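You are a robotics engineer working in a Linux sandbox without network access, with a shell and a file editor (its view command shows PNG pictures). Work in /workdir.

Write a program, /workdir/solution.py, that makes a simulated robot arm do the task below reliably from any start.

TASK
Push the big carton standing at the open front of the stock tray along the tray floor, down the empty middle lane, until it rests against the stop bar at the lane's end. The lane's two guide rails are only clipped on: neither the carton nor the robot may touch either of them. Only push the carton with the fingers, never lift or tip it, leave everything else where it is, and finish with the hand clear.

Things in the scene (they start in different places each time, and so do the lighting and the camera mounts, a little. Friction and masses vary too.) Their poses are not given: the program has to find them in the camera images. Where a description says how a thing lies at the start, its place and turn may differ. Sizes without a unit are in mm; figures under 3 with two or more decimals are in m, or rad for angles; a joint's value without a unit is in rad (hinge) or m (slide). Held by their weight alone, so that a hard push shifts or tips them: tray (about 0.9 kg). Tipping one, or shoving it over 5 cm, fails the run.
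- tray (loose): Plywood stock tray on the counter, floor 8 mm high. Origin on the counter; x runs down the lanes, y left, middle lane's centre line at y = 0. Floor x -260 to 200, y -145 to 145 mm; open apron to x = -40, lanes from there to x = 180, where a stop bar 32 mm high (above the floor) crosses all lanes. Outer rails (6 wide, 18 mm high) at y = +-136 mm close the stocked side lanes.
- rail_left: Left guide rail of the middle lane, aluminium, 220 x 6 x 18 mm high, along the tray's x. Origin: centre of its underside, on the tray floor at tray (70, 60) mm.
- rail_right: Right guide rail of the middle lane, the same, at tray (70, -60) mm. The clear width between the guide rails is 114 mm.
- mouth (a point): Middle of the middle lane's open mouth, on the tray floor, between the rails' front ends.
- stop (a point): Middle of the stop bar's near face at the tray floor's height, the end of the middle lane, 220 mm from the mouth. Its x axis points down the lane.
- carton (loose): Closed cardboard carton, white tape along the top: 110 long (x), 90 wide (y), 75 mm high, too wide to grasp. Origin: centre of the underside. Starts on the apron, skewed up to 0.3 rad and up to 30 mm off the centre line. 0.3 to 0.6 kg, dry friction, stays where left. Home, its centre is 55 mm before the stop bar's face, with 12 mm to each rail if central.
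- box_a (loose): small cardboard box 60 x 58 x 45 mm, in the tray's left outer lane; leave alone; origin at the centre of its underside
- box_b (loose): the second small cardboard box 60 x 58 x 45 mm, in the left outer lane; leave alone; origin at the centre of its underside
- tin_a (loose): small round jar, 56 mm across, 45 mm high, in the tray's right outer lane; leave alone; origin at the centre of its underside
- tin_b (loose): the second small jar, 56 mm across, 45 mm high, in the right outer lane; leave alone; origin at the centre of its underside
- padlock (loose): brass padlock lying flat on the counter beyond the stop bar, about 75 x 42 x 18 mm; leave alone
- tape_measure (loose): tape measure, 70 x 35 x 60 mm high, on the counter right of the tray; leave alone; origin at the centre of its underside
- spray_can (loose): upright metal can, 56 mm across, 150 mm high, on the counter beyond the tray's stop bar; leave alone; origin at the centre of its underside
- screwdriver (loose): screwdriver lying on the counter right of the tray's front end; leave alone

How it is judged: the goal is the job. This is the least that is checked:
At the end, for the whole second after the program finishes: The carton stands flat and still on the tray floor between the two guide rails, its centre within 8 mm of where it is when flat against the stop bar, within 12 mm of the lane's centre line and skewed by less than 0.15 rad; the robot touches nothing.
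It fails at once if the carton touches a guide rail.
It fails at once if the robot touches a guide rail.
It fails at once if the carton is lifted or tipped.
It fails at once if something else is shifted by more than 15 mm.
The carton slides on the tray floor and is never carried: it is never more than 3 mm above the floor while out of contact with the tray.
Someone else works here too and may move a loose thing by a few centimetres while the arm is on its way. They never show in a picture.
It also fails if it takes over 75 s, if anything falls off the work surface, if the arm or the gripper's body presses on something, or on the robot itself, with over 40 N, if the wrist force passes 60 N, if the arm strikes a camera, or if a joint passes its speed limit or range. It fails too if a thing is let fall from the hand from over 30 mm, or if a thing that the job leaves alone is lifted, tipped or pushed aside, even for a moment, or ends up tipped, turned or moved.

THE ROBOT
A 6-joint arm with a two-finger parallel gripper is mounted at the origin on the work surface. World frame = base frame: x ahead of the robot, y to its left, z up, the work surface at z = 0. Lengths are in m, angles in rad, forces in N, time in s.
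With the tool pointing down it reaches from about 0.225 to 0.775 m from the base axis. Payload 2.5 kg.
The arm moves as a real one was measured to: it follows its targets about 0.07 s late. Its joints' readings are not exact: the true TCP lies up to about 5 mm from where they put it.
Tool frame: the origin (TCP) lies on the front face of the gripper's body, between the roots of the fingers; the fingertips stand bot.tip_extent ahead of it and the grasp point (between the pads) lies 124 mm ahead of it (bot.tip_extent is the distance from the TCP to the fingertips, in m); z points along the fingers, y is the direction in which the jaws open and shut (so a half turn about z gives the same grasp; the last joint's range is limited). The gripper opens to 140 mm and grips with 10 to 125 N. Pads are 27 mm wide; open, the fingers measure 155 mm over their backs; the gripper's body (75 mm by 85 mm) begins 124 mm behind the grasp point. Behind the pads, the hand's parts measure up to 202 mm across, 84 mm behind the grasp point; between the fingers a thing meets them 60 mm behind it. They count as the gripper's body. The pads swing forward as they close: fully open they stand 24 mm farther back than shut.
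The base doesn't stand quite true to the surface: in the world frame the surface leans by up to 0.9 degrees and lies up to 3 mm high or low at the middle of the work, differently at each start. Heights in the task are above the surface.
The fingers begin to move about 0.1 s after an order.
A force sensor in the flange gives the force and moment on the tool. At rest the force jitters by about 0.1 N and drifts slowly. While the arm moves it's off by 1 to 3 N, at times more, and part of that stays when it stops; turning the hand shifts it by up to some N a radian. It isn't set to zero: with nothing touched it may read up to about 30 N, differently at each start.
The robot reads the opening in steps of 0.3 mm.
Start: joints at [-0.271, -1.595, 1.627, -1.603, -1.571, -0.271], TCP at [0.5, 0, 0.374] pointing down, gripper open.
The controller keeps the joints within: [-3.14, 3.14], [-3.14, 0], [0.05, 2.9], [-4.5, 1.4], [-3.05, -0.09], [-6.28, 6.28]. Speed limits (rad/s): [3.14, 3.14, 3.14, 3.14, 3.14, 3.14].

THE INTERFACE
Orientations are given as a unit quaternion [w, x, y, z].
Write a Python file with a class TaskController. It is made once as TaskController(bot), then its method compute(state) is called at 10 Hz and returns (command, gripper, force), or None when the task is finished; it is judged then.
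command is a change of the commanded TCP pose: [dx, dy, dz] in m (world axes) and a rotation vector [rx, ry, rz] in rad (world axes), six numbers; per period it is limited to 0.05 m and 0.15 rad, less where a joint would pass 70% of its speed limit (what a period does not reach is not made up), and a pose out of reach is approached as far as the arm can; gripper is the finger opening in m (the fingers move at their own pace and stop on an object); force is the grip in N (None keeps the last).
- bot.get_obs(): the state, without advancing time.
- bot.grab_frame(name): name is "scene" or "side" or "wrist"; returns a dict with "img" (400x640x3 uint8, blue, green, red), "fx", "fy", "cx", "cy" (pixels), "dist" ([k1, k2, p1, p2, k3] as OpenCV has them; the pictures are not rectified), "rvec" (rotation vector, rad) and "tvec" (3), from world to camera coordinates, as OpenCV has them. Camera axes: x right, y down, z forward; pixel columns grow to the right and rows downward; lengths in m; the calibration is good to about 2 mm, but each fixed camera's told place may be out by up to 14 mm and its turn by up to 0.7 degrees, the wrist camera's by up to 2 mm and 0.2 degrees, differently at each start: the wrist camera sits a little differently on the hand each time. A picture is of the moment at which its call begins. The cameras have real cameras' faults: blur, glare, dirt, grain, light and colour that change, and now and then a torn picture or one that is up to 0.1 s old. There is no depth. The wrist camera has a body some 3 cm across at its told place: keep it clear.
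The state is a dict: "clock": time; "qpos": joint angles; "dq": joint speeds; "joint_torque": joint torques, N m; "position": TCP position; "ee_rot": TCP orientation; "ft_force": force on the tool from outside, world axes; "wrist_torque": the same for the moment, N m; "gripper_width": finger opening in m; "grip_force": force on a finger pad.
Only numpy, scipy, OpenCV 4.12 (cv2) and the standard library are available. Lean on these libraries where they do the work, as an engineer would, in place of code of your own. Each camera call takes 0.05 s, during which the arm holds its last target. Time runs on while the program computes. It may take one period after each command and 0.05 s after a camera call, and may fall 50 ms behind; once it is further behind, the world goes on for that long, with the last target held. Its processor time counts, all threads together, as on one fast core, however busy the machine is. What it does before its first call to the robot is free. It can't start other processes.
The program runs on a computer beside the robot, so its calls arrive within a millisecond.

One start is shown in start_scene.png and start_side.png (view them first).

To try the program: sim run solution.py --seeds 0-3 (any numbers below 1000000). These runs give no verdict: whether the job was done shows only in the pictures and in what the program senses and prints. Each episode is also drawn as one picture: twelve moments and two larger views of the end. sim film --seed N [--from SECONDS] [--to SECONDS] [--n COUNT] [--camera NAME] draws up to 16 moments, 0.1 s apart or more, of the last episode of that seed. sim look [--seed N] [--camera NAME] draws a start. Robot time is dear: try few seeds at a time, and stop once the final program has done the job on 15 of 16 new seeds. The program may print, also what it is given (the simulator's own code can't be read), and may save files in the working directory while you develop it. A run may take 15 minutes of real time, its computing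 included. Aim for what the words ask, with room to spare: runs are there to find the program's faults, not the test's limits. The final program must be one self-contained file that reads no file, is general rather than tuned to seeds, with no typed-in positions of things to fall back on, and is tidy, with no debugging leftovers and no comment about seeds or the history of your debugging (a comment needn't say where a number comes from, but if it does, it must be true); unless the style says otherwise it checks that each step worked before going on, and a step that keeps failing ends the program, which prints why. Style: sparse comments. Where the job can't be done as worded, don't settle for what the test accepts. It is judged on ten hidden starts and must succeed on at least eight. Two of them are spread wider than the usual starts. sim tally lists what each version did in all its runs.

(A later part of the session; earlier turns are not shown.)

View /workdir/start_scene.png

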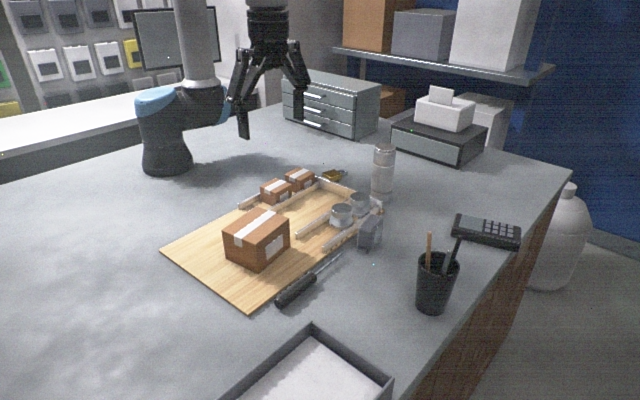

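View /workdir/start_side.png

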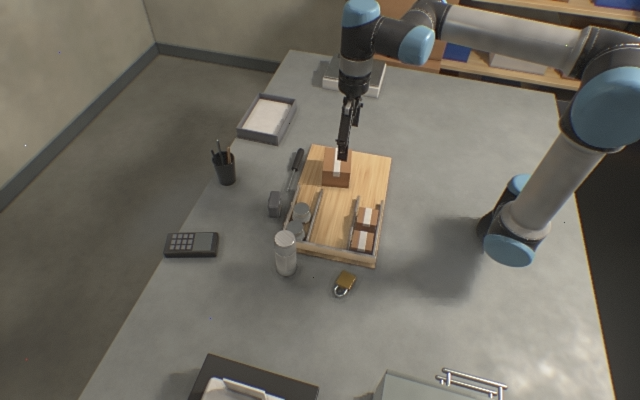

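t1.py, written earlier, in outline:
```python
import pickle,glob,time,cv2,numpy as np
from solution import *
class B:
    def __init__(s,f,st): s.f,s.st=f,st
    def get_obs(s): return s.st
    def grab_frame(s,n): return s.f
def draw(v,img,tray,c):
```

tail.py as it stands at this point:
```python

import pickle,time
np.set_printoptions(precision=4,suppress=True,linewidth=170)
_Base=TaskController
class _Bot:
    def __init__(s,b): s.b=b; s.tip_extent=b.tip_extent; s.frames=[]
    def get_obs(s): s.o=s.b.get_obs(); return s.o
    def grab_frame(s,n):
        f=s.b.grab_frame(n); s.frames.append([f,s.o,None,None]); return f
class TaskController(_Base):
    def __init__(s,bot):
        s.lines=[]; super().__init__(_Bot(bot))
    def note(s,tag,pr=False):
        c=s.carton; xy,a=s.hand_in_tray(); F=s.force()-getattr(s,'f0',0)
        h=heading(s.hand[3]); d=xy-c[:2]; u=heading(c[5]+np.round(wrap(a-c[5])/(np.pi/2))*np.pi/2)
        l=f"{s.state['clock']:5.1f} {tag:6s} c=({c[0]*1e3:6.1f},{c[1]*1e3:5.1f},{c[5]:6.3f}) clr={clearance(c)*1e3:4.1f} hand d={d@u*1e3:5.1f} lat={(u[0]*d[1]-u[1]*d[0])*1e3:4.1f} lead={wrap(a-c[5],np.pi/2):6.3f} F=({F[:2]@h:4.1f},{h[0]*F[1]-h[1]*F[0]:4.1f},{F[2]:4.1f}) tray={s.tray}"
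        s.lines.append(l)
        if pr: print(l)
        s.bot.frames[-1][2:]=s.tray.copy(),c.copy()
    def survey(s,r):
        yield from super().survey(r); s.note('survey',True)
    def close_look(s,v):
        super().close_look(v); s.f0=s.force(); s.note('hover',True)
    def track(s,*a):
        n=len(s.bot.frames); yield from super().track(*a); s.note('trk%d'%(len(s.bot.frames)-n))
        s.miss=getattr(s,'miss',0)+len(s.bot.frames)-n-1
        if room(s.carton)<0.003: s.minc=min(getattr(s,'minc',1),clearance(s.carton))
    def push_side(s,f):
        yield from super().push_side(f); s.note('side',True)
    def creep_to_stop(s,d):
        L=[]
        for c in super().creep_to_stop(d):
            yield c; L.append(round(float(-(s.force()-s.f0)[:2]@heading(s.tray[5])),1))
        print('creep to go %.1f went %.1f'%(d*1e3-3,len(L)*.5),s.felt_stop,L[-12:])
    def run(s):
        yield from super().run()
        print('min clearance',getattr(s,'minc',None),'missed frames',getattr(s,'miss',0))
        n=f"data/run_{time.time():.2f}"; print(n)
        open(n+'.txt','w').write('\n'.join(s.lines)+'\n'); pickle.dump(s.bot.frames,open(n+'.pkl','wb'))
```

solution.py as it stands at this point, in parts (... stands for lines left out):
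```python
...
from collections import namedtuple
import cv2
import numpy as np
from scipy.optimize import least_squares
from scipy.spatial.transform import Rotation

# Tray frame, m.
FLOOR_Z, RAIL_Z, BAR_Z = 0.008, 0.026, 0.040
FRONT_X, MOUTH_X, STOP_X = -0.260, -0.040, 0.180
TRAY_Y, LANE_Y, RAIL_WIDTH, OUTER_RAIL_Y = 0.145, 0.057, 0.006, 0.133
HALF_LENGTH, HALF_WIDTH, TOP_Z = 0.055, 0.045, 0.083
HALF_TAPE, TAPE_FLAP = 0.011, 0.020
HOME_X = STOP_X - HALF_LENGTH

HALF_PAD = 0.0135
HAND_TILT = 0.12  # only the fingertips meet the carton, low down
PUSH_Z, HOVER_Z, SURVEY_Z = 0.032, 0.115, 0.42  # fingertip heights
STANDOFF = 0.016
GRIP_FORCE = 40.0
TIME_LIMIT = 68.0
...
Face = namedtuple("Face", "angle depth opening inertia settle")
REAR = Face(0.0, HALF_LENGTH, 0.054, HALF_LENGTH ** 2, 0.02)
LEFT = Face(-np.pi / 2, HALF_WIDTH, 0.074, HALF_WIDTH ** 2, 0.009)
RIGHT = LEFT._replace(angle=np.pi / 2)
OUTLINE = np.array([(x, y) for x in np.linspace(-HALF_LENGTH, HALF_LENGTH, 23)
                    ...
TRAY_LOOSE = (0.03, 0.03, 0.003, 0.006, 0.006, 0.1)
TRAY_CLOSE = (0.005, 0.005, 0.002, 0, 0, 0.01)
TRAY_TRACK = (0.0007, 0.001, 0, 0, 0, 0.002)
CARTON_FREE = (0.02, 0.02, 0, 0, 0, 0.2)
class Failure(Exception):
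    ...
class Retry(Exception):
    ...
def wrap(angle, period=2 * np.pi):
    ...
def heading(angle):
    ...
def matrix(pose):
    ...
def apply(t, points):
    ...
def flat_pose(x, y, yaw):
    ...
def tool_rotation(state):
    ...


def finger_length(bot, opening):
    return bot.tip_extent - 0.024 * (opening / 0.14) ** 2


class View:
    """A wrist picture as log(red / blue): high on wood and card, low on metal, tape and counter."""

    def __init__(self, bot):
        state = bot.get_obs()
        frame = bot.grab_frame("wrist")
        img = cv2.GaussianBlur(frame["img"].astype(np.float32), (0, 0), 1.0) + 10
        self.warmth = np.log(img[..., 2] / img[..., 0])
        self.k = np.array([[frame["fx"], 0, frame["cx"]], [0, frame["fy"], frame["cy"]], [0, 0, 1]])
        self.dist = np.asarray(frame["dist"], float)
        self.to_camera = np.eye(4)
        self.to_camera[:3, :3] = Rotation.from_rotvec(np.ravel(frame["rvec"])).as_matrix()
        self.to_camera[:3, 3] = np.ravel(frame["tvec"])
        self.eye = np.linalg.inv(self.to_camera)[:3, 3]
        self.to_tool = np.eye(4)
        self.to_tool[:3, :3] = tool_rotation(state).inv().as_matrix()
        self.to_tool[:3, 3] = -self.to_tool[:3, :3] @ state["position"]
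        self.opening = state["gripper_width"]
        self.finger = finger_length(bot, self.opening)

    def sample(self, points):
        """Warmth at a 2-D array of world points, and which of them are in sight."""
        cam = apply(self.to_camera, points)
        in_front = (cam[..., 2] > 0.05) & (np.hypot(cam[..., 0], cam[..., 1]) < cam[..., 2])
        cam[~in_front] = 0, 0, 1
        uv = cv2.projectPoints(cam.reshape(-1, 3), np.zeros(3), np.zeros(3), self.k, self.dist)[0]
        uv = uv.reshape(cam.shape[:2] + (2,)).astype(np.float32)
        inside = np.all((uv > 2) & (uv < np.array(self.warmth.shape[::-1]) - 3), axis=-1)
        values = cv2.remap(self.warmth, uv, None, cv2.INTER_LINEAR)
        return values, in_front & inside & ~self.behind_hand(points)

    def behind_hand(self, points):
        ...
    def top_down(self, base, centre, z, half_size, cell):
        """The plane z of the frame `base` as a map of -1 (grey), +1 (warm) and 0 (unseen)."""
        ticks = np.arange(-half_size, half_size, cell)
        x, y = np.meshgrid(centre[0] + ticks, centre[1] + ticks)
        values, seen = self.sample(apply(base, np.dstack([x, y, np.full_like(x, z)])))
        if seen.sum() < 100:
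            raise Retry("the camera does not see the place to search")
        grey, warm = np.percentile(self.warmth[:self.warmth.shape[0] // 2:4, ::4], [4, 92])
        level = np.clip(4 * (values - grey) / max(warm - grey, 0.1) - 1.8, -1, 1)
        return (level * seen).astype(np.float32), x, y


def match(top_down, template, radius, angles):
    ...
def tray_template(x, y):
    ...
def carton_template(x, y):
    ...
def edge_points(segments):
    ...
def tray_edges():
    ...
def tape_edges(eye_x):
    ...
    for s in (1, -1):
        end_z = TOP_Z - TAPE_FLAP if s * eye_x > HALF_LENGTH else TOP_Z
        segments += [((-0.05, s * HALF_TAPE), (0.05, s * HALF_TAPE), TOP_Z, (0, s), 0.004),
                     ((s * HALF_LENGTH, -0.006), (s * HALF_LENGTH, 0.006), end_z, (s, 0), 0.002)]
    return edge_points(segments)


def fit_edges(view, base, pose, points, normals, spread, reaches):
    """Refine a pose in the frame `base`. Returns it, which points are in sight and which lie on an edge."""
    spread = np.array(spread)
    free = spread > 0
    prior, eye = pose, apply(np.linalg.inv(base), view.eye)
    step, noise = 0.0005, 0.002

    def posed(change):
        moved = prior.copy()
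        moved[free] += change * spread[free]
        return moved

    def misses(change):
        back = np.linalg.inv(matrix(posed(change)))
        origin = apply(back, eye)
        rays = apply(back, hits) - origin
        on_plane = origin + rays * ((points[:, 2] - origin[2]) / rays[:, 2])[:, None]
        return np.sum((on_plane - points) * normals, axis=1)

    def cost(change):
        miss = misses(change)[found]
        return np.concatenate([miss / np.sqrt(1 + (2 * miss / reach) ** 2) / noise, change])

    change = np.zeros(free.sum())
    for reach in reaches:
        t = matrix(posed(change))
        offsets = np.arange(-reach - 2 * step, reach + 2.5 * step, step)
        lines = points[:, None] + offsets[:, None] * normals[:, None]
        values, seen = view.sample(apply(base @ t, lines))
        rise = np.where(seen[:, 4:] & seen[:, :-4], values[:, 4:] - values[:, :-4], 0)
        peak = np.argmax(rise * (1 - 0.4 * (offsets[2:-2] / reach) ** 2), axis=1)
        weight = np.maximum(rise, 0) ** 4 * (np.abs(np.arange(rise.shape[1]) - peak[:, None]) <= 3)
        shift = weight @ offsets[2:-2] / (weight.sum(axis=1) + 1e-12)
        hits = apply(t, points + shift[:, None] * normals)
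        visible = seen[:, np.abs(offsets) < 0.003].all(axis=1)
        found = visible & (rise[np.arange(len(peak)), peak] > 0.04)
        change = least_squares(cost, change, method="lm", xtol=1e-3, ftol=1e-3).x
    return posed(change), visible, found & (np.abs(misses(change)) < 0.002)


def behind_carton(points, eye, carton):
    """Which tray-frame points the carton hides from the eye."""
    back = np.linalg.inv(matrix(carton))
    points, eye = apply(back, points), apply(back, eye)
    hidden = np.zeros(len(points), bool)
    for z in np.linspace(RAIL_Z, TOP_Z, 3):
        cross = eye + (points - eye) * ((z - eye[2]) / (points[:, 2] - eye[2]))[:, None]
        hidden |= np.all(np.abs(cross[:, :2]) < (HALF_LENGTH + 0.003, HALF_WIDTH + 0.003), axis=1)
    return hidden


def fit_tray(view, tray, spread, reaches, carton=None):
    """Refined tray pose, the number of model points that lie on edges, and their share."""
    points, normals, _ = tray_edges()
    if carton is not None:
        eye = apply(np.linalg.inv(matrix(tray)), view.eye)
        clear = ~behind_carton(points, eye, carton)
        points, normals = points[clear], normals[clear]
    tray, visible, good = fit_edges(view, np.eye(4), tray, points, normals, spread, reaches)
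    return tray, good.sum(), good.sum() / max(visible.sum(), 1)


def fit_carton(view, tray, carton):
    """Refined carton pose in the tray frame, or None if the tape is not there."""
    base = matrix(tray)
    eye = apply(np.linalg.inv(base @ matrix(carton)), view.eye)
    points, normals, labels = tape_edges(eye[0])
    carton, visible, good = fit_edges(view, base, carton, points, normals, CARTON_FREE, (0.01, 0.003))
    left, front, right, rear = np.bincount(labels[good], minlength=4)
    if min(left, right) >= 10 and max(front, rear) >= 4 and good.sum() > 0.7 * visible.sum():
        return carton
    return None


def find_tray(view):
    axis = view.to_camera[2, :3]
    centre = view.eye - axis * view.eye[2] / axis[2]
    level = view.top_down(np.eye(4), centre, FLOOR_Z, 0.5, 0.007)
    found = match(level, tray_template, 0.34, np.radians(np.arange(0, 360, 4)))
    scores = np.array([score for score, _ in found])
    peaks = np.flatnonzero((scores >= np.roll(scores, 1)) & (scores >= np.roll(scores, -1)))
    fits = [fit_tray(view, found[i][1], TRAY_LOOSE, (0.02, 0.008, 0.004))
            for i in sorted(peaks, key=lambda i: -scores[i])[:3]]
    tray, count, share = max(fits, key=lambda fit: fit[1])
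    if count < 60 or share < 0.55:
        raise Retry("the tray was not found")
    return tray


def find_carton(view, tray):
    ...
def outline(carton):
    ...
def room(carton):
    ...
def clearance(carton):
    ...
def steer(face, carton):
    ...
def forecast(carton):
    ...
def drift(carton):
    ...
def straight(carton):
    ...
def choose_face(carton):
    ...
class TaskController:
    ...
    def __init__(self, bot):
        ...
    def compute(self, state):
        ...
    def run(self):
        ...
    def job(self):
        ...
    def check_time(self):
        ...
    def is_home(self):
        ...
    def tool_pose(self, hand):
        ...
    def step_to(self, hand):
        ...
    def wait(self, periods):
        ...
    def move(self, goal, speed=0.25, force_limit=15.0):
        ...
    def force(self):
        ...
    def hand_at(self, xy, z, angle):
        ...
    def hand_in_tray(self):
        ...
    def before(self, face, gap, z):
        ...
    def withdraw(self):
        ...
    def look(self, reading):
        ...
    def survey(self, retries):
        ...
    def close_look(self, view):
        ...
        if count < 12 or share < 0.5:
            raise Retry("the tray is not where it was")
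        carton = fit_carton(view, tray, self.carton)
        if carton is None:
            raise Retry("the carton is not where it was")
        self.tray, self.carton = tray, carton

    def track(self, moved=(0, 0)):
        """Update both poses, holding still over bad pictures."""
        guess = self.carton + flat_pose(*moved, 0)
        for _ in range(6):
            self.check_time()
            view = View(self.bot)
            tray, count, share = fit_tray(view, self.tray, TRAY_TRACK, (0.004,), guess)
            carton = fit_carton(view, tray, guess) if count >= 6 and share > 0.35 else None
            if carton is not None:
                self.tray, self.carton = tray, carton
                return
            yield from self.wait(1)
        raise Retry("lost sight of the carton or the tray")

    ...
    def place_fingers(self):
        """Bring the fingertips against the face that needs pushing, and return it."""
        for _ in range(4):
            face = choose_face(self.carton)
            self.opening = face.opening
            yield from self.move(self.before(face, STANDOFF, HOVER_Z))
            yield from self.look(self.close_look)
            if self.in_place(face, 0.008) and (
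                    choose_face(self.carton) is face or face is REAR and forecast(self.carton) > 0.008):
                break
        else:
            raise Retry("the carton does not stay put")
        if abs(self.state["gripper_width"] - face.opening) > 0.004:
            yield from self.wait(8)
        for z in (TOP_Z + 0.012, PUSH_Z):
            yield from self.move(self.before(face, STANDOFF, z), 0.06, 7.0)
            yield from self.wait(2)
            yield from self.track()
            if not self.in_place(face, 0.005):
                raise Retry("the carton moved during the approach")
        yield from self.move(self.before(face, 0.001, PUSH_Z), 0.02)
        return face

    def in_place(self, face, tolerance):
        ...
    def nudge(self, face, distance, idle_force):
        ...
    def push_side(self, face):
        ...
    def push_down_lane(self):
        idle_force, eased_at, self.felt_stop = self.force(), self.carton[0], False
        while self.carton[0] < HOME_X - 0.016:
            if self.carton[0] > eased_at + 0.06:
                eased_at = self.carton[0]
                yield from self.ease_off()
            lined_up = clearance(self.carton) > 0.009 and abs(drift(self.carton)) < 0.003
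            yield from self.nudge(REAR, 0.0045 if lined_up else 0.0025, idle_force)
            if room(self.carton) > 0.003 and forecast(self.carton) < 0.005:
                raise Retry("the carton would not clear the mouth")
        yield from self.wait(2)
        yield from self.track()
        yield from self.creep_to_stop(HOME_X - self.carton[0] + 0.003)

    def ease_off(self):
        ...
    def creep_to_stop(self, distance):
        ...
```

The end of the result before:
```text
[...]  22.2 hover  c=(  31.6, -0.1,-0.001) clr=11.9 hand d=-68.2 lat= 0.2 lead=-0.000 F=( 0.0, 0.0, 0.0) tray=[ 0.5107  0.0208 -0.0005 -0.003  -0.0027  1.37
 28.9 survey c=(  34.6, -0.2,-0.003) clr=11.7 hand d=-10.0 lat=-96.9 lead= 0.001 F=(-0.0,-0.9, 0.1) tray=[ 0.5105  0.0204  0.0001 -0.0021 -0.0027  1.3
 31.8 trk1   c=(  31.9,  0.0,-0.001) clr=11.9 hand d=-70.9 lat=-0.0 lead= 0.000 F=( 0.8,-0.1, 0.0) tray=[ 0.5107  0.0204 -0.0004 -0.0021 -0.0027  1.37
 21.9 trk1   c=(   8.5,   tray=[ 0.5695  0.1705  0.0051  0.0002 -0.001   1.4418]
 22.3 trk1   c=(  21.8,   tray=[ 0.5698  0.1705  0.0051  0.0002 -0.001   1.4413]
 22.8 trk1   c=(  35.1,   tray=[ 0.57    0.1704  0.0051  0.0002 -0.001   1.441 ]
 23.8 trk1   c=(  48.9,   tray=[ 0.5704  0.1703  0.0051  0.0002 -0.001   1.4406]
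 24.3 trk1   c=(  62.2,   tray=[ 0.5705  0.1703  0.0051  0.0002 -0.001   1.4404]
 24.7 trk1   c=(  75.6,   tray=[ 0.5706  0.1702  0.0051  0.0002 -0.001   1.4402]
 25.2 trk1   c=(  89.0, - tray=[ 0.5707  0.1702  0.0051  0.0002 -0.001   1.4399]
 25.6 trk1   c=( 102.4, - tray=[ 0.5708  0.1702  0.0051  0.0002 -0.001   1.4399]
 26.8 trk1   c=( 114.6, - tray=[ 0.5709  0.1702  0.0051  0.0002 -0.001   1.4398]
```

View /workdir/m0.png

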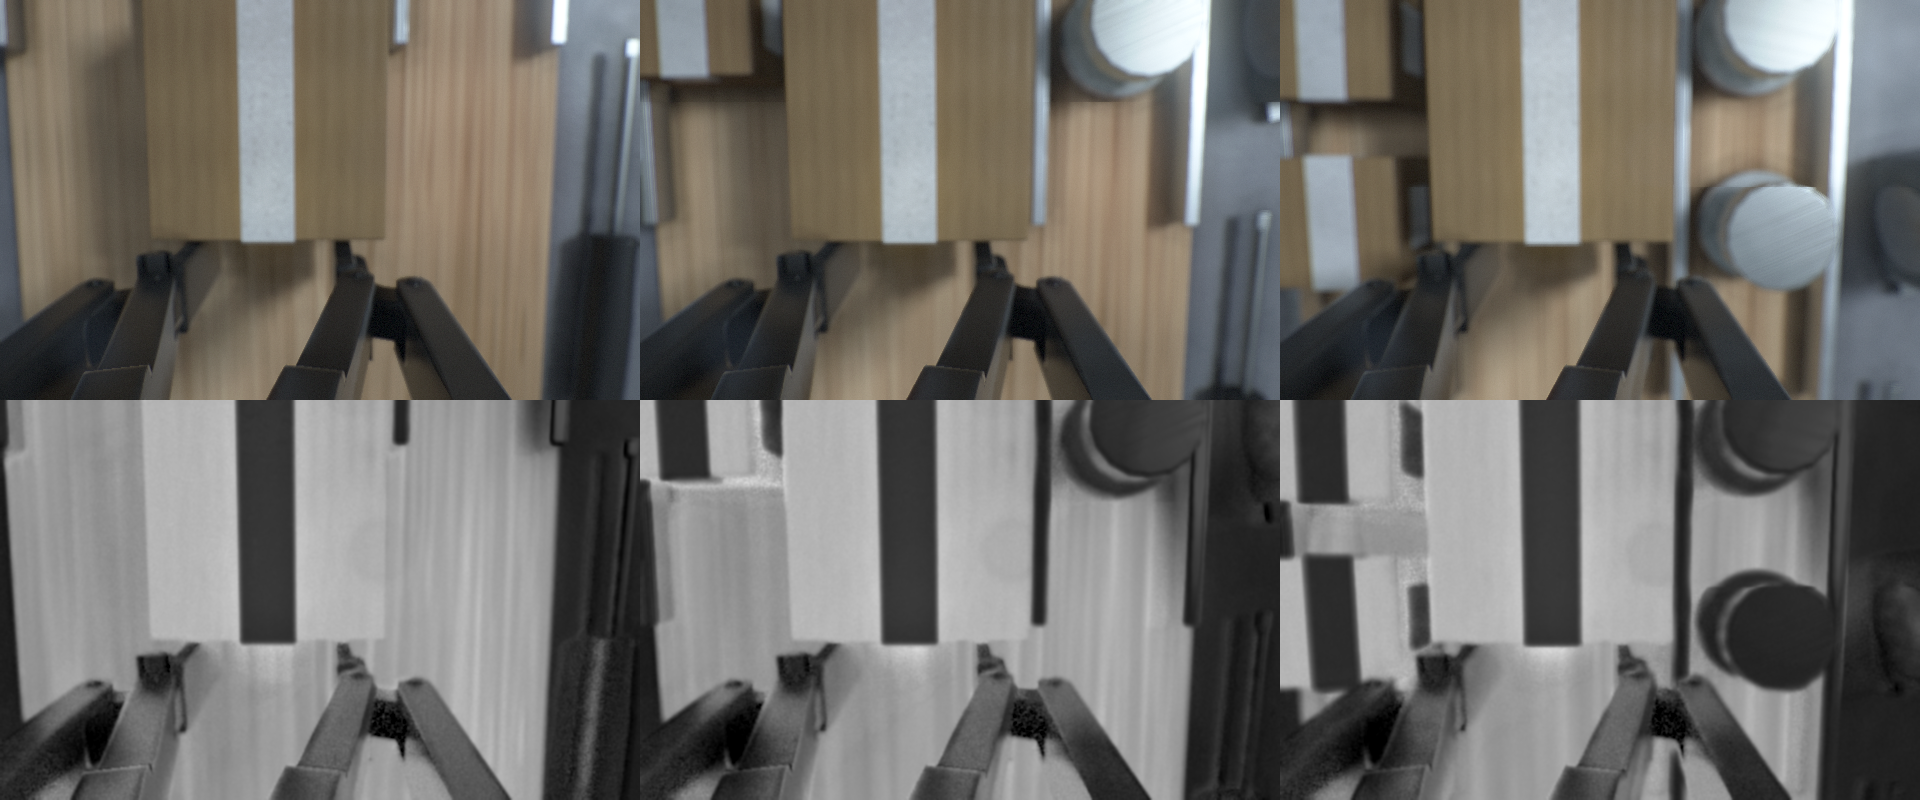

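```bash
cd /workdir; cat > t5.py <<'E'
from t1 import *
u=pickle._Unpickler(open('data/run_1799214904.98.pkl','rb'))
try: u.load()
except Exception as e: pass
L=[x for x in u.memo.values() if isinstance(x,list) and len(x)==4 and isinstance(x[0],dict)]
pickle.dump(L,open('data/s2.pkl','wb'))
last=None;ims=[]
for i,(f,st,t,c) in enumerate(L):
    if t is not None: last=t,c
    if 13<st['clock']<16.5:
        v=View(B(f,st)); t,c=last
        r=fit_tray(v,t,TRAY_TRACK,(.004,),c)
        eye=apply(np.linalg.inv(matrix(t)@matrix(c)),v.eye);p,n,lab=tape_edges(eye[0])
        cc,vis,good=fit_edges(v,matrix(t),c,p,n,CARTON_FREE,(.01,.003))
        print(st['clock'],r[1:],np.bincount(lab[vis]),np.bincount(lab[good],minlength=4))
        im=np.vstack([draw(v,f['img'],t,c),cv2.cvtColor(np.clip(v.warmth*300+80,0,255).astype(np.uint8),cv2.COLOR_GRAY2BGR)])
ims=[im]
L=pickle.load(open('data/run_1799215003.37.pkl','rb'))
f,st,t,c=L[-1];v=View(B(f,st));o=[]
for z in (RAIL_Z,TOP_Z):
    x,y=np.meshgrid(np.arange(-.06,.2,.0004),np.arange(-.08,.08,.0004)[:400])
    P=apply(matrix(t),np.dstack([x,y,x*0+z]))
    uv=cv2.projectPoints(apply(v.to_camera,P).reshape(-1,3),np.zeros(3),np.zeros(3),v.k,v.dist)[0].reshape(x.shape+(2,)).astype(np.float32)
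    im=cv2.remap(f['img'],uv,None,cv2.INTER_CUBIC)
    for yy in((57,63,-57,-63) if z==RAIL_Z else (45,-45,11,-11)): im[int((yy+80)*2.5),::4]=(0,255,0)
    o.append(im)
cv2.imwrite('m0.png',np.hstack(ims+[np.vstack(o)]))
E
python3 t5.py
```

View /workdir/m0.png

```text
13.0583 (np.int64(33), np.float64(1.0)) [22  0 22  7] [22  0 22  7]
13.2083 (np.int64(33), np.float64(1.0)) [22  0 22  7] [22  0 22  7]
13.3583 (np.int64(34), np.float64(1.0)) [22  0 22  7] [22  0 22  7]
13.5083 (np.int64(33), np.float64(1.0)) [22  0 22  7] [22  0 22  7]
13.6583 (np.int64(34), np.float64(1.0)) [22  0 22  7] [22  0 22  7]
13.8083 (np.int64(32), np.float64(1.0)) [22  0 22  7] [22  0 22  7]
13.9583 (np.int64(34), np.float64(1.0)) [22  0 22  7] [22  0 22  2]
14.1083 (np.int64(32), np.float64(1.0)) [22  0 22  7] [22  0 22  1]
14.2583 (np.int64(32), np.float64(1.0)) [22  0 22  7] [22  0 22  3]
14.4083 (np.int64(30), np.float64(1.0)) [22  0 22  7] [22  0 22  2]
14.5583 (np.int64(30), np.float64(1.0)) [22  0 22  7] [22  0 22  3]
14.7083 (np.int64(30), np.float64(1.0)) [22  0 22  7] [22  0 22  3]
14.8583 (np.int64(30), np.float64(1.0)) [22  0 22  7] [22  0 22  2]
15.0083 (np.int64(30), np.float64(1.0)) [22  0 22  7] [22  0 22  3]
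15.1583 (np.int64(30), np.float64(1.0)) [22  0 22  7] [22  0 22  4]
15.3083 (np.int64(32), np.float64(1.0)) [22  0 22  7] [22  0 22  3]
15.4583 (np.int64(30), np.float64(1.0)) [22  0 22  7] [22  0 22  2]
15.6083 (np.int64(30), np.float64(1.0)) [22  0 22  7] [22  0 22  1]
15.7583 (np.int64(30), np.float64(1.0)) [22  0 22  7] [22  0 22  2]
15.9083 (np.int64(30), np.float64(1.0)) [23  0 23  7] [22  0 22  0]
16.0583 (np.int64(30), np.float64(1.0)) [22  0 22  7] [22  0 22  1]
```

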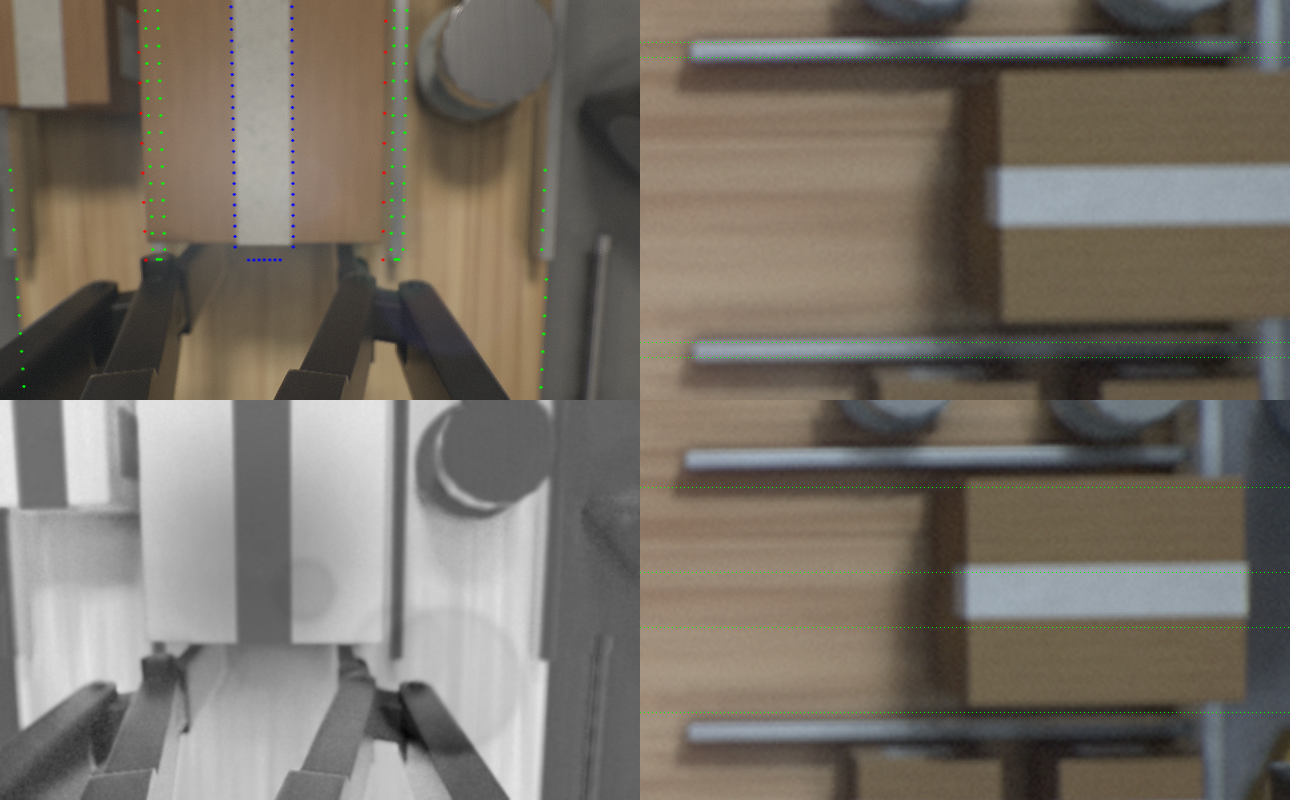

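```bash
cd /workdir; cat > t6.py <<'E'
from t1 import *
for fn in sorted(glob.glob('data/run*pkl')):
    try: L=pickle.load(open(fn,'rb'))
    except Exception: continue
    out=[]
    for f,st,t,c in L:
        if t is None or st['position'][2]>.19 or st['gripper_width']>.06: continue
        v=View(B(f,st));p,n,lab=tape_edges(0);m=lab%2==0
        cc=fit_edges(v,matrix(t),c,p[m],n[m],(0,.02,.5,0,0,.2),(.003,.003))[0]
        out.append((c[0],cc[2],st['position'][2]))
    o=np.array(out);k=np.polyfit(o[:,0],o[:,1],1)
    print(fn,'slope',k.round(4),(o[::7,1]*1e3).round(1),'hand slope',np.polyfit(o[:,0],o[:,2],1)[0].round(4))
E
python3 t6.py
```

```text
data/run_1799214624.76.pkl slope [ 0.011  -0.0104] [-12.  -11.6 -11.5 -11.3 -11.1 -11.5 -11.   -9.5  -9.2  -8.9] hand slope -0.0005
data/run_1799214633.24.pkl slope [ 0.0248 -0.009 ] [-11.3 -11.2 -10.7 -10.4  -9.9  -8.4  -7.1  -6.5  -5.8] hand slope 0.0009
data/run_1799214852.58.pkl slope [ 0.0166 -0.0074] [-9.6 -9.4 -9.2 -9.1 -9.  -8.7 -8.4 -7.1 -6.  -5.6] hand slope -0.0018
data/run_1799214862.13.pkl slope [ 0.0216 -0.0084] [-11.5 -10.8 -10.4 -10.   -9.7  -9.3  -8.1  -6.6  -6.3] hand slope -0.0005
data/run_1799214865.31.pkl slope [ 0.0127 -0.0079] [-8.8 -8.9 -8.9 -8.9 -8.8 -8.3 -6.5 -6.4 -6.3] hand slope -0.0026
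data/run_1799214956.47.pkl slope [ 0.0132 -0.0083] [-9.4 -8.4 -8.5 -9.3 -9.5 -7.6 -8.1 -6.2] hand slope -0.0005
data/run_1799215003.37.pkl slope [ 0.0283 -0.0064] [-10.2  -9.6  -8.6  -8.2  -7.8  -7.   -5.   -4.1  -3.5] hand slope 0.0008
```

```bash
cd /workdir; cat > t7.py <<'E'
from t1 import *
for fn in sorted(glob.glob('data/run*pkl')):
    try: L=pickle.load(open(fn,'rb'))
    except Exception: continue
    out=[];print(fn)
    for f,st,t,c in L:
        if t is None: continue
        v=View(B(f,st))
        if st['position'][2]>.4:
            print('  survey',fit_tray(v,t,(.03,.03,.03,.1,.1,.1),(.004,.004),c)[0]);continue
        if st['position'][2]>.19 or st['gripper_width']>.06 or c[0]>.02: continue
        t2=fit_tray(v,t,(.001,.005,.02,0,0,.01),(.004,.004),c)[0]
        out.append((c[0],t2[2]-t[2]))
    o=np.array(out);k=np.polyfit(o[:,0],o[:,1],1)
    print('  slope',k.round(4),(o[::4,1]*1e3).round(1))
E
python3 t7.py
```

```text
data/run_1799214624.76.pkl
  survey [ 0.5644  0.0991  0.0016 -0.0084 -0.0056  1.8037]
  survey [ 0.5647  0.0991  0.0032 -0.0037 -0.0076  1.802 ]
  slope [-0.0128 -0.0019] [-0.4 -0.4 -0.4 -0.4 -0.4 -0.6 -0.6 -0.9 -2.1 -2.1 -2.1]
data/run_1799214633.24.pkl
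  survey [ 0.5912 -0.0261  0.004   0.0029 -0.0173  1.3374]
  survey [ 0.5912 -0.0257  0.0051  0.0058 -0.0156  1.3364]
  slope [-0.0098 -0.0013] [-0.6 -0.4 -0.3 -0.3 -0.2 -0.5 -1.2 -1.4 -1.6]
data/run_1799214852.58.pkl
  survey [ 0.5862  0.0865 -0.0005 -0.0066 -0.0236  1.6173]
  survey [ 0.5851  0.0856 -0.0069 -0.0275 -0.0507  1.6247]
  slope [-0.0127 -0.0022] [-0.2 -0.4 -0.5 -0.6 -0.8 -0.8 -0.8 -1.  -1.2 -1.7 -2.1 -2.5]
data/run_1799214862.13.pkl
  survey [ 0.5172  0.0331 -0.0029 -0.003  -0.0095  1.464 ]
  survey [ 0.5171  0.0329 -0.0054 -0.014  -0.0084  1.4661]
  slope [-0.0015 -0.0001] [-0.4 -0.2 -0.   0.1  0.3  0.4  0.4  0.2 -0.2 -0.5 -0.5]
data/run_1799214865.31.pkl
  survey [ 0.5109  0.0326  0.0045 -0.0098 -0.0097  1.3715]
  survey [ 0.5104  0.0321 -0.0001 -0.0268 -0.0244  1.3752]
  slope [-0.0197 -0.0025] [-0.6 -0.6 -0.6 -0.5 -0.6 -0.7 -2.1 -2.5 -3. ]
data/run_1799214956.47.pkl
  survey [ 0.4592  0.1096  0.0054  0.0037 -0.0216  1.5185]
  survey [0.4594 0.1103 0.0131 0.0262 0.0087 1.5145]
  slope [-0.0125 -0.0009] [-0.1  0.3 -0.1  0.5  0.3  0.1 -0.7 -1.4 -1.5]
data/run_1799215003.37.pkl
  survey [ 0.5707  0.1719  0.004   0.0031 -0.0102  1.4409]
  survey [ 0.5694  0.1718  0.0051  0.0069 -0.0277  1.4461]
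  slope [-0.0091 -0.0012] [-0.8 -0.5 -0.3 -0.1  0.2  0.2  0.2 -1.  -1.8 -2. ]
```

```bash
cd /workdir; cat > t8.py <<'E'
from t1 import *
L=pickle.load(open('data/run_1799215003.37.pkl','rb'))
S=[x for x in L if x[2] is not None and x[1]['position'][2]<.19 and x[1]['gripper_width']<.06]
print([ (round(x[3][0]*1e3)) for x in S])
rows=[]
for r0 in (10,120,215):
    rows.append(cv2.resize(np.array([x[0]['img'][r0:r0+12].mean(0) for x in S]).astype(np.uint8),None,fx=3,fy=4,interpolation=cv2.INTER_NEAREST))
cv2.imwrite('m0.png',np.vstack(rows))
a,b=S[3][0]['img'],S[-1][0]['img']
cv2.imwrite('m1.png',np.hstack([cv2.resize(i[150:330,110:440],None,fx=3,fy=3,interpolation=cv2.INTER_CUBIC) for i in(a,b)]))
E
python3 t8.py; sim film --seed 7 --camera scene --from 16 --to 28 --n 4
```

View /workdir/m0.png

View /workdir/m1.png

```text
[-148, -148, -144, -139, -135, -130, -126, -122, -117, -113, -108, -104, -99, -95, -91, -86, -81, -76, -72, -68, -63, -59, -54, -50, -45, -41, -36, -32, -27, -23, -18, -14, -9, -5, 0, 4, 8, 13, 17, 22, 26, 31, 35, 40, 44, 49, 53, 58, 62, 67, 71, 76, 80, 85, 89, 93, 98, 102, 107, 112, 115]
picture: /workdir/pics/part_1_7.png
```

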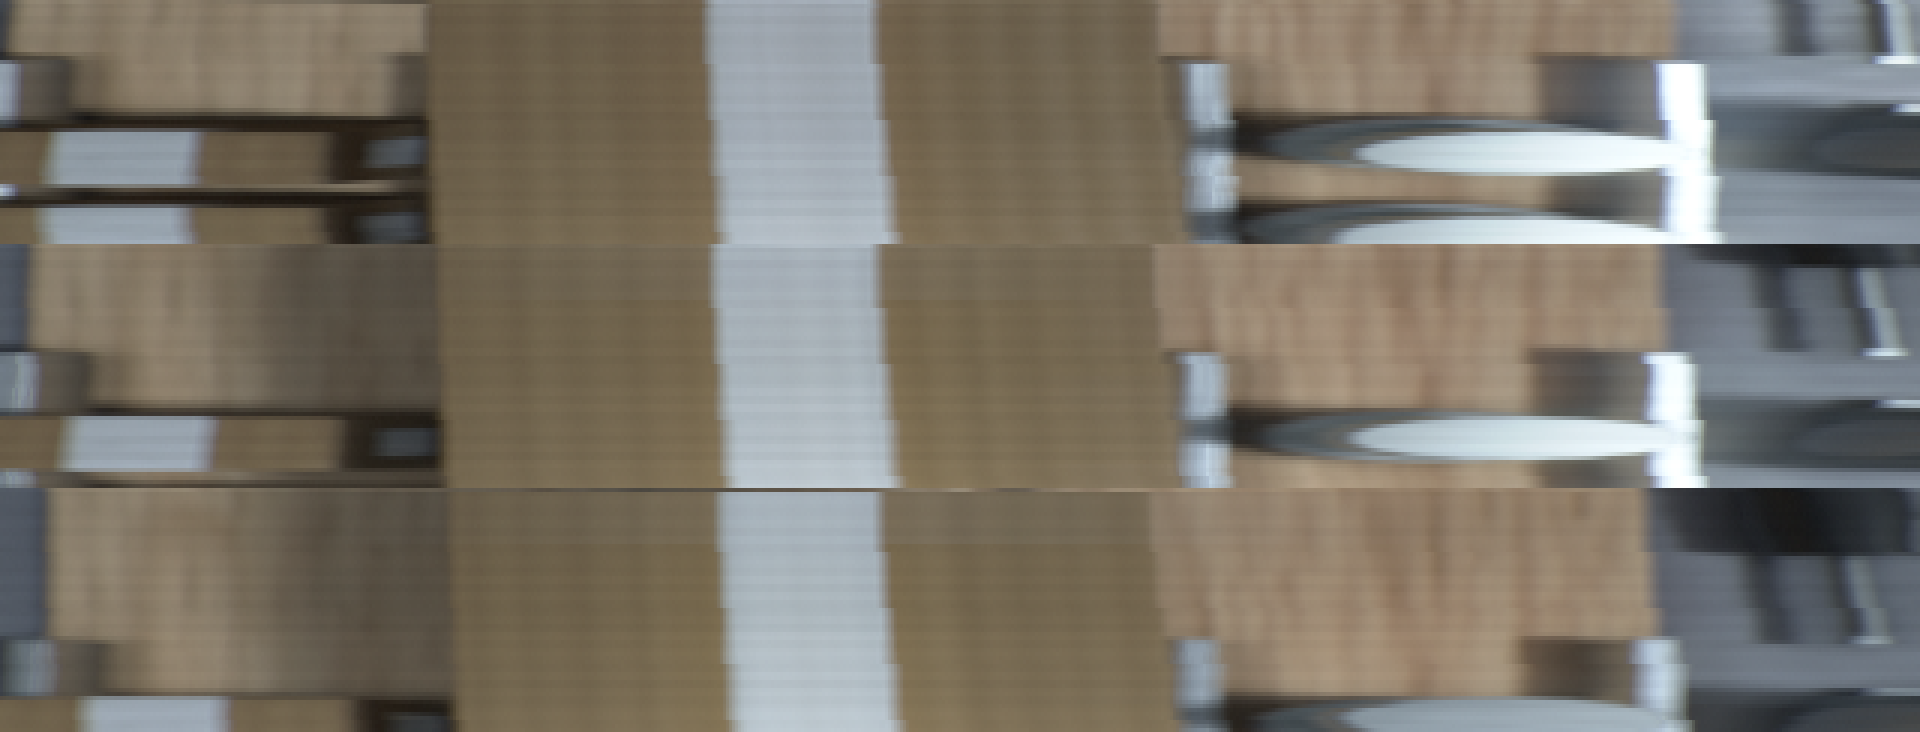

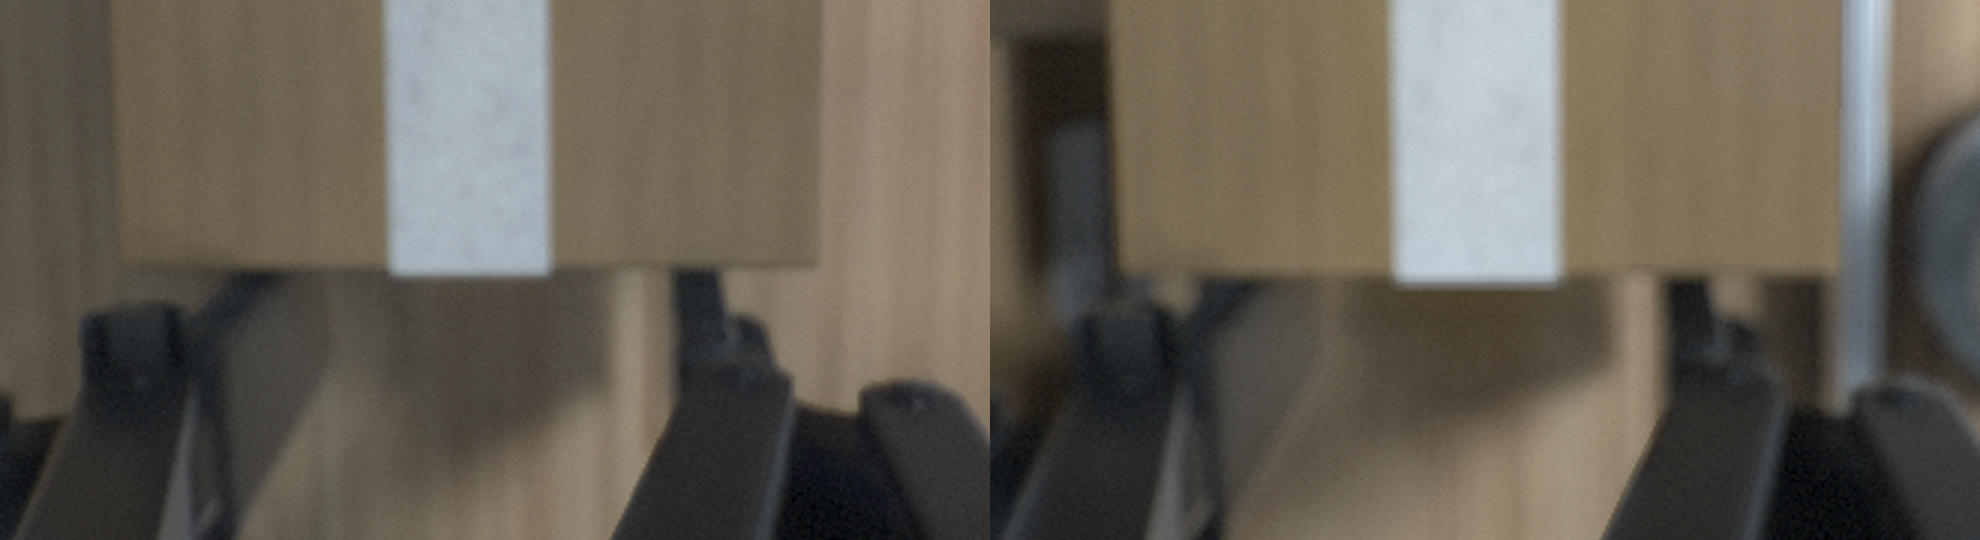

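```bash
cd /workdir; python3 - <<'E'
s=open('solution.py').read()
def rep(a,b):
    global s
    assert s.count(a)==1,a
    s=s.replace(a,b)
rep('''    """A wrist picture as log(red / blue): high on wood and card, low on metal, tape and counter."""
''','''    """A wrist picture. Warmth is high on wood and card, low on metal, tape and counter;
    dullness is also high in shadow, and lowest on the white tape."""
''')
rep('''img[..., 0])
''','''img[..., 0])
        self.dullness = self.warmth - 0.5 * np.log(img[..., 1])
''')
rep('''    def sample(self, points):
        """Warmth at''','''    def sample(self, image, points):
        """Image values at''')
rep("np.array(self.warmth.shape[::-1])","np.array(image.shape[::-1])")
rep("cv2.remap(self.warmth,","cv2.remap(image,")
rep("        values, seen = self.sample(apply(base, np.dstack([x, y, np.full_like(x, z)])))","        values, seen = self.sample(self.warmth, apply(base, np.dstack([x, y, np.full_like(x, z)])))")
rep("def fit_edges(view, base,","def fit_edges(view, image, base,")
rep("view.sample(apply(base @ t","view.sample(image, apply(base @ t")
rep("fit_edges(view, np.eye(4), tray,","fit_edges(view, view.warmth, np.eye(4), tray,")
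rep("(HALF_LENGTH + 0.003, HALF_WIDTH + 0.003)","(HALF_LENGTH + 0.002, HALF_WIDTH + 0.002)")
rep("HALF_TAPE, TAPE_FLAP = 0.011,","HALF_TAPE, TAPE_FLAP = 0.0107,")
a=s.index("def fit_carton");b=s.index("def find_tray")
s=s[:a]+'''def fit_carton(view, tray, guess, need_end=True):
    """Refined carton pose in the tray frame, or None if the tape is not there."""
    base = matrix(tray)
    eye = apply(np.linalg.inv(base @ matrix(guess)), view.eye)
    points, normals, labels = tape_edges(eye[0])
    # Seen from beyond an end, the tape's shaded flap would give a false edge in dullness.
    image = view.dullness if abs(eye[0]) < HALF_LENGTH else view.warmth
    carton, visible, good = fit_edges(view, image, base, guess, points, normals, CARTON_FREE, (0.01, 0.003))
    left, front, right, rear = np.bincount(labels[good], minlength=4)
    if min(left, right) < 10 or left + right < 0.7 * visible[labels % 2 == 0].sum():
        return None
    if max(front, rear) < 4:
        if need_end:
            return None
        axis = heading(carton[5])
        carton[:2] += axis * (axis @ (guess - carton)[:2])
    return carton


'''+s[b:]
rep('''    def track(self, moved=(0, 0)):
        """Update both poses, holding still over bad pictures."""
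        guess = self.carton + flat_pose(*moved, 0)
''','''    def track(self, pushed=None):
        """Update both poses, holding still over bad pictures. `pushed` is the move just given to the carton."""
        guess = self.carton if pushed is None else self.carton + flat_pose(*pushed, 0)
''')
rep("fit_carton(view, tray, guess) if","fit_carton(view, tray, guess, pushed is None) if")
rep("while self.carton[0] < HOME_X - 0.016:","while self.way_to_stop() > 0.014:")
rep("eased_at + 0.06","eased_at + 0.045")
rep('''        yield from self.wait(2)
        yield from self.track()
        yield from self.creep_to_stop(HOME_X - self.carton[0] + 0.003)
''','''        yield from self.ease_off()
        yield from self.creep_to_stop(self.way_to_stop() + 0.007)

    def way_to_stop(self):
        """What the fingertips have left to travel, by the arm's own reckoning."""
        return HOME_X - HALF_LENGTH - self.hand_in_tray()[0][0]
''')
open('solution.py','w').write(s)
t=open('tail.py').read()
t=t.replace("d*1e3-3","d*1e3-7").replace("pickle.dump(s.bot.frames,","pickle.dump((s.bot.frames[:40]+s.bot.frames[40:][-40:]),")
open('tail.py','w').write(t)
E
cat > t9.py <<'E'
from t1 import *
for fn in ['data/s2.pkl']+sorted(glob.glob('data/run*pkl')):
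    try: L=pickle.load(open(fn,'rb'))
    except Exception: continue
    last=None;bad=0;n=0;D=[]
    for f,st,t,c in L:
        if t is not None: last=t,c
        if st['position'][2]>.4 or last is None: continue
        r=fit_carton(View(B(f,st)),*last);n+=1
        if r is None: bad+=1
        elif t is not None: D.append((r-c)[[0,1,5]]*1e3)
    print(fn,n,bad,np.mean(D,0),np.abs(D).max(0))
E
python3 t9.py; grep -h -B1 survey data/run*.txt | grep trk | cut -c1-70
```

```text
data/s2.pkl 78 0 [0.3759 0.0138 0.2683] [1.8478 0.0708 2.6802]
data/run_1799214624.76.pkl 67 0 [ 0.1875  0.0332 -0.0628] [0.3034 0.0434 0.3176]
data/run_1799214633.24.pkl 75 0 [0.0933 0.0203 0.0277] [0.2231 0.0478 0.8956]
data/run_1799214852.58.pkl 72 0 [0.2638 0.0015 0.0136] [0.3276 0.0451 0.2225]
data/run_1799214862.13.pkl 74 0 [0.2177 0.0336 0.1046] [0.3435 0.0761 0.381 ]
data/run_1799214865.31.pkl 67 0 [0.1602 0.0524 0.05  ] [0.235  0.1055 0.2946]
data/run_1799214956.47.pkl 57 0 [0.0603 0.0394 0.7373] [0.245  0.0825 5.3344]
data/run_1799215003.37.pkl 78 0 [ 0.1617 -0.0106 -0.0678] [0.2944 0.0831 0.3295]
 17.2 trk1   c=( 112.3,  0.1,-0.000) clr=11.9 hand d=-53.3 lat= 0.7 le
 23.6 trk1   c=( 116.3,  0.3, 0.000) clr=11.7 hand d=-52.7 lat= 0.4 le
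 20.2 trk1   c=( 112.7,  0.5, 0.001) clr=11.4 hand d=-53.7 lat= 0.7 le
 27.9 trk1   c=( 116.1, -0.0, 0.000) clr=11.9 hand d=-54.6 lat= 2.2 le
 26.3 trk1   c=( 112.9,  0.3, 0.001) clr=11.7 hand d=-55.7 lat= 0.2 le
 15.2 trk6   c=(  27.1, -0.0, 0.001) clr=12.0 hand d=-51.7 lat=-0.4 le
 22.9 trk1   c=(  31.9,  0.0,-0.001) clr=11.9 hand d=-70.9 lat=-0.1 le
 31.8 trk1   c=(  31.9,  0.0,-0.001) clr=11.9 hand d=-70.9 lat=-0.0 le
 40.8 trk1   c=(  31.7,  0.0,-0.001) clr=11.9 hand d=-70.9 lat=-0.0 le
 17.4 trk1   c=( 115.2,  0.2, 0.001) clr=11.7 hand d=-54.0 lat= 0.4 le
 26.8 trk1   c=( 114.6, -0.0, 0.001) clr=11.9 hand d=-52.9 lat= 2.5 le
```

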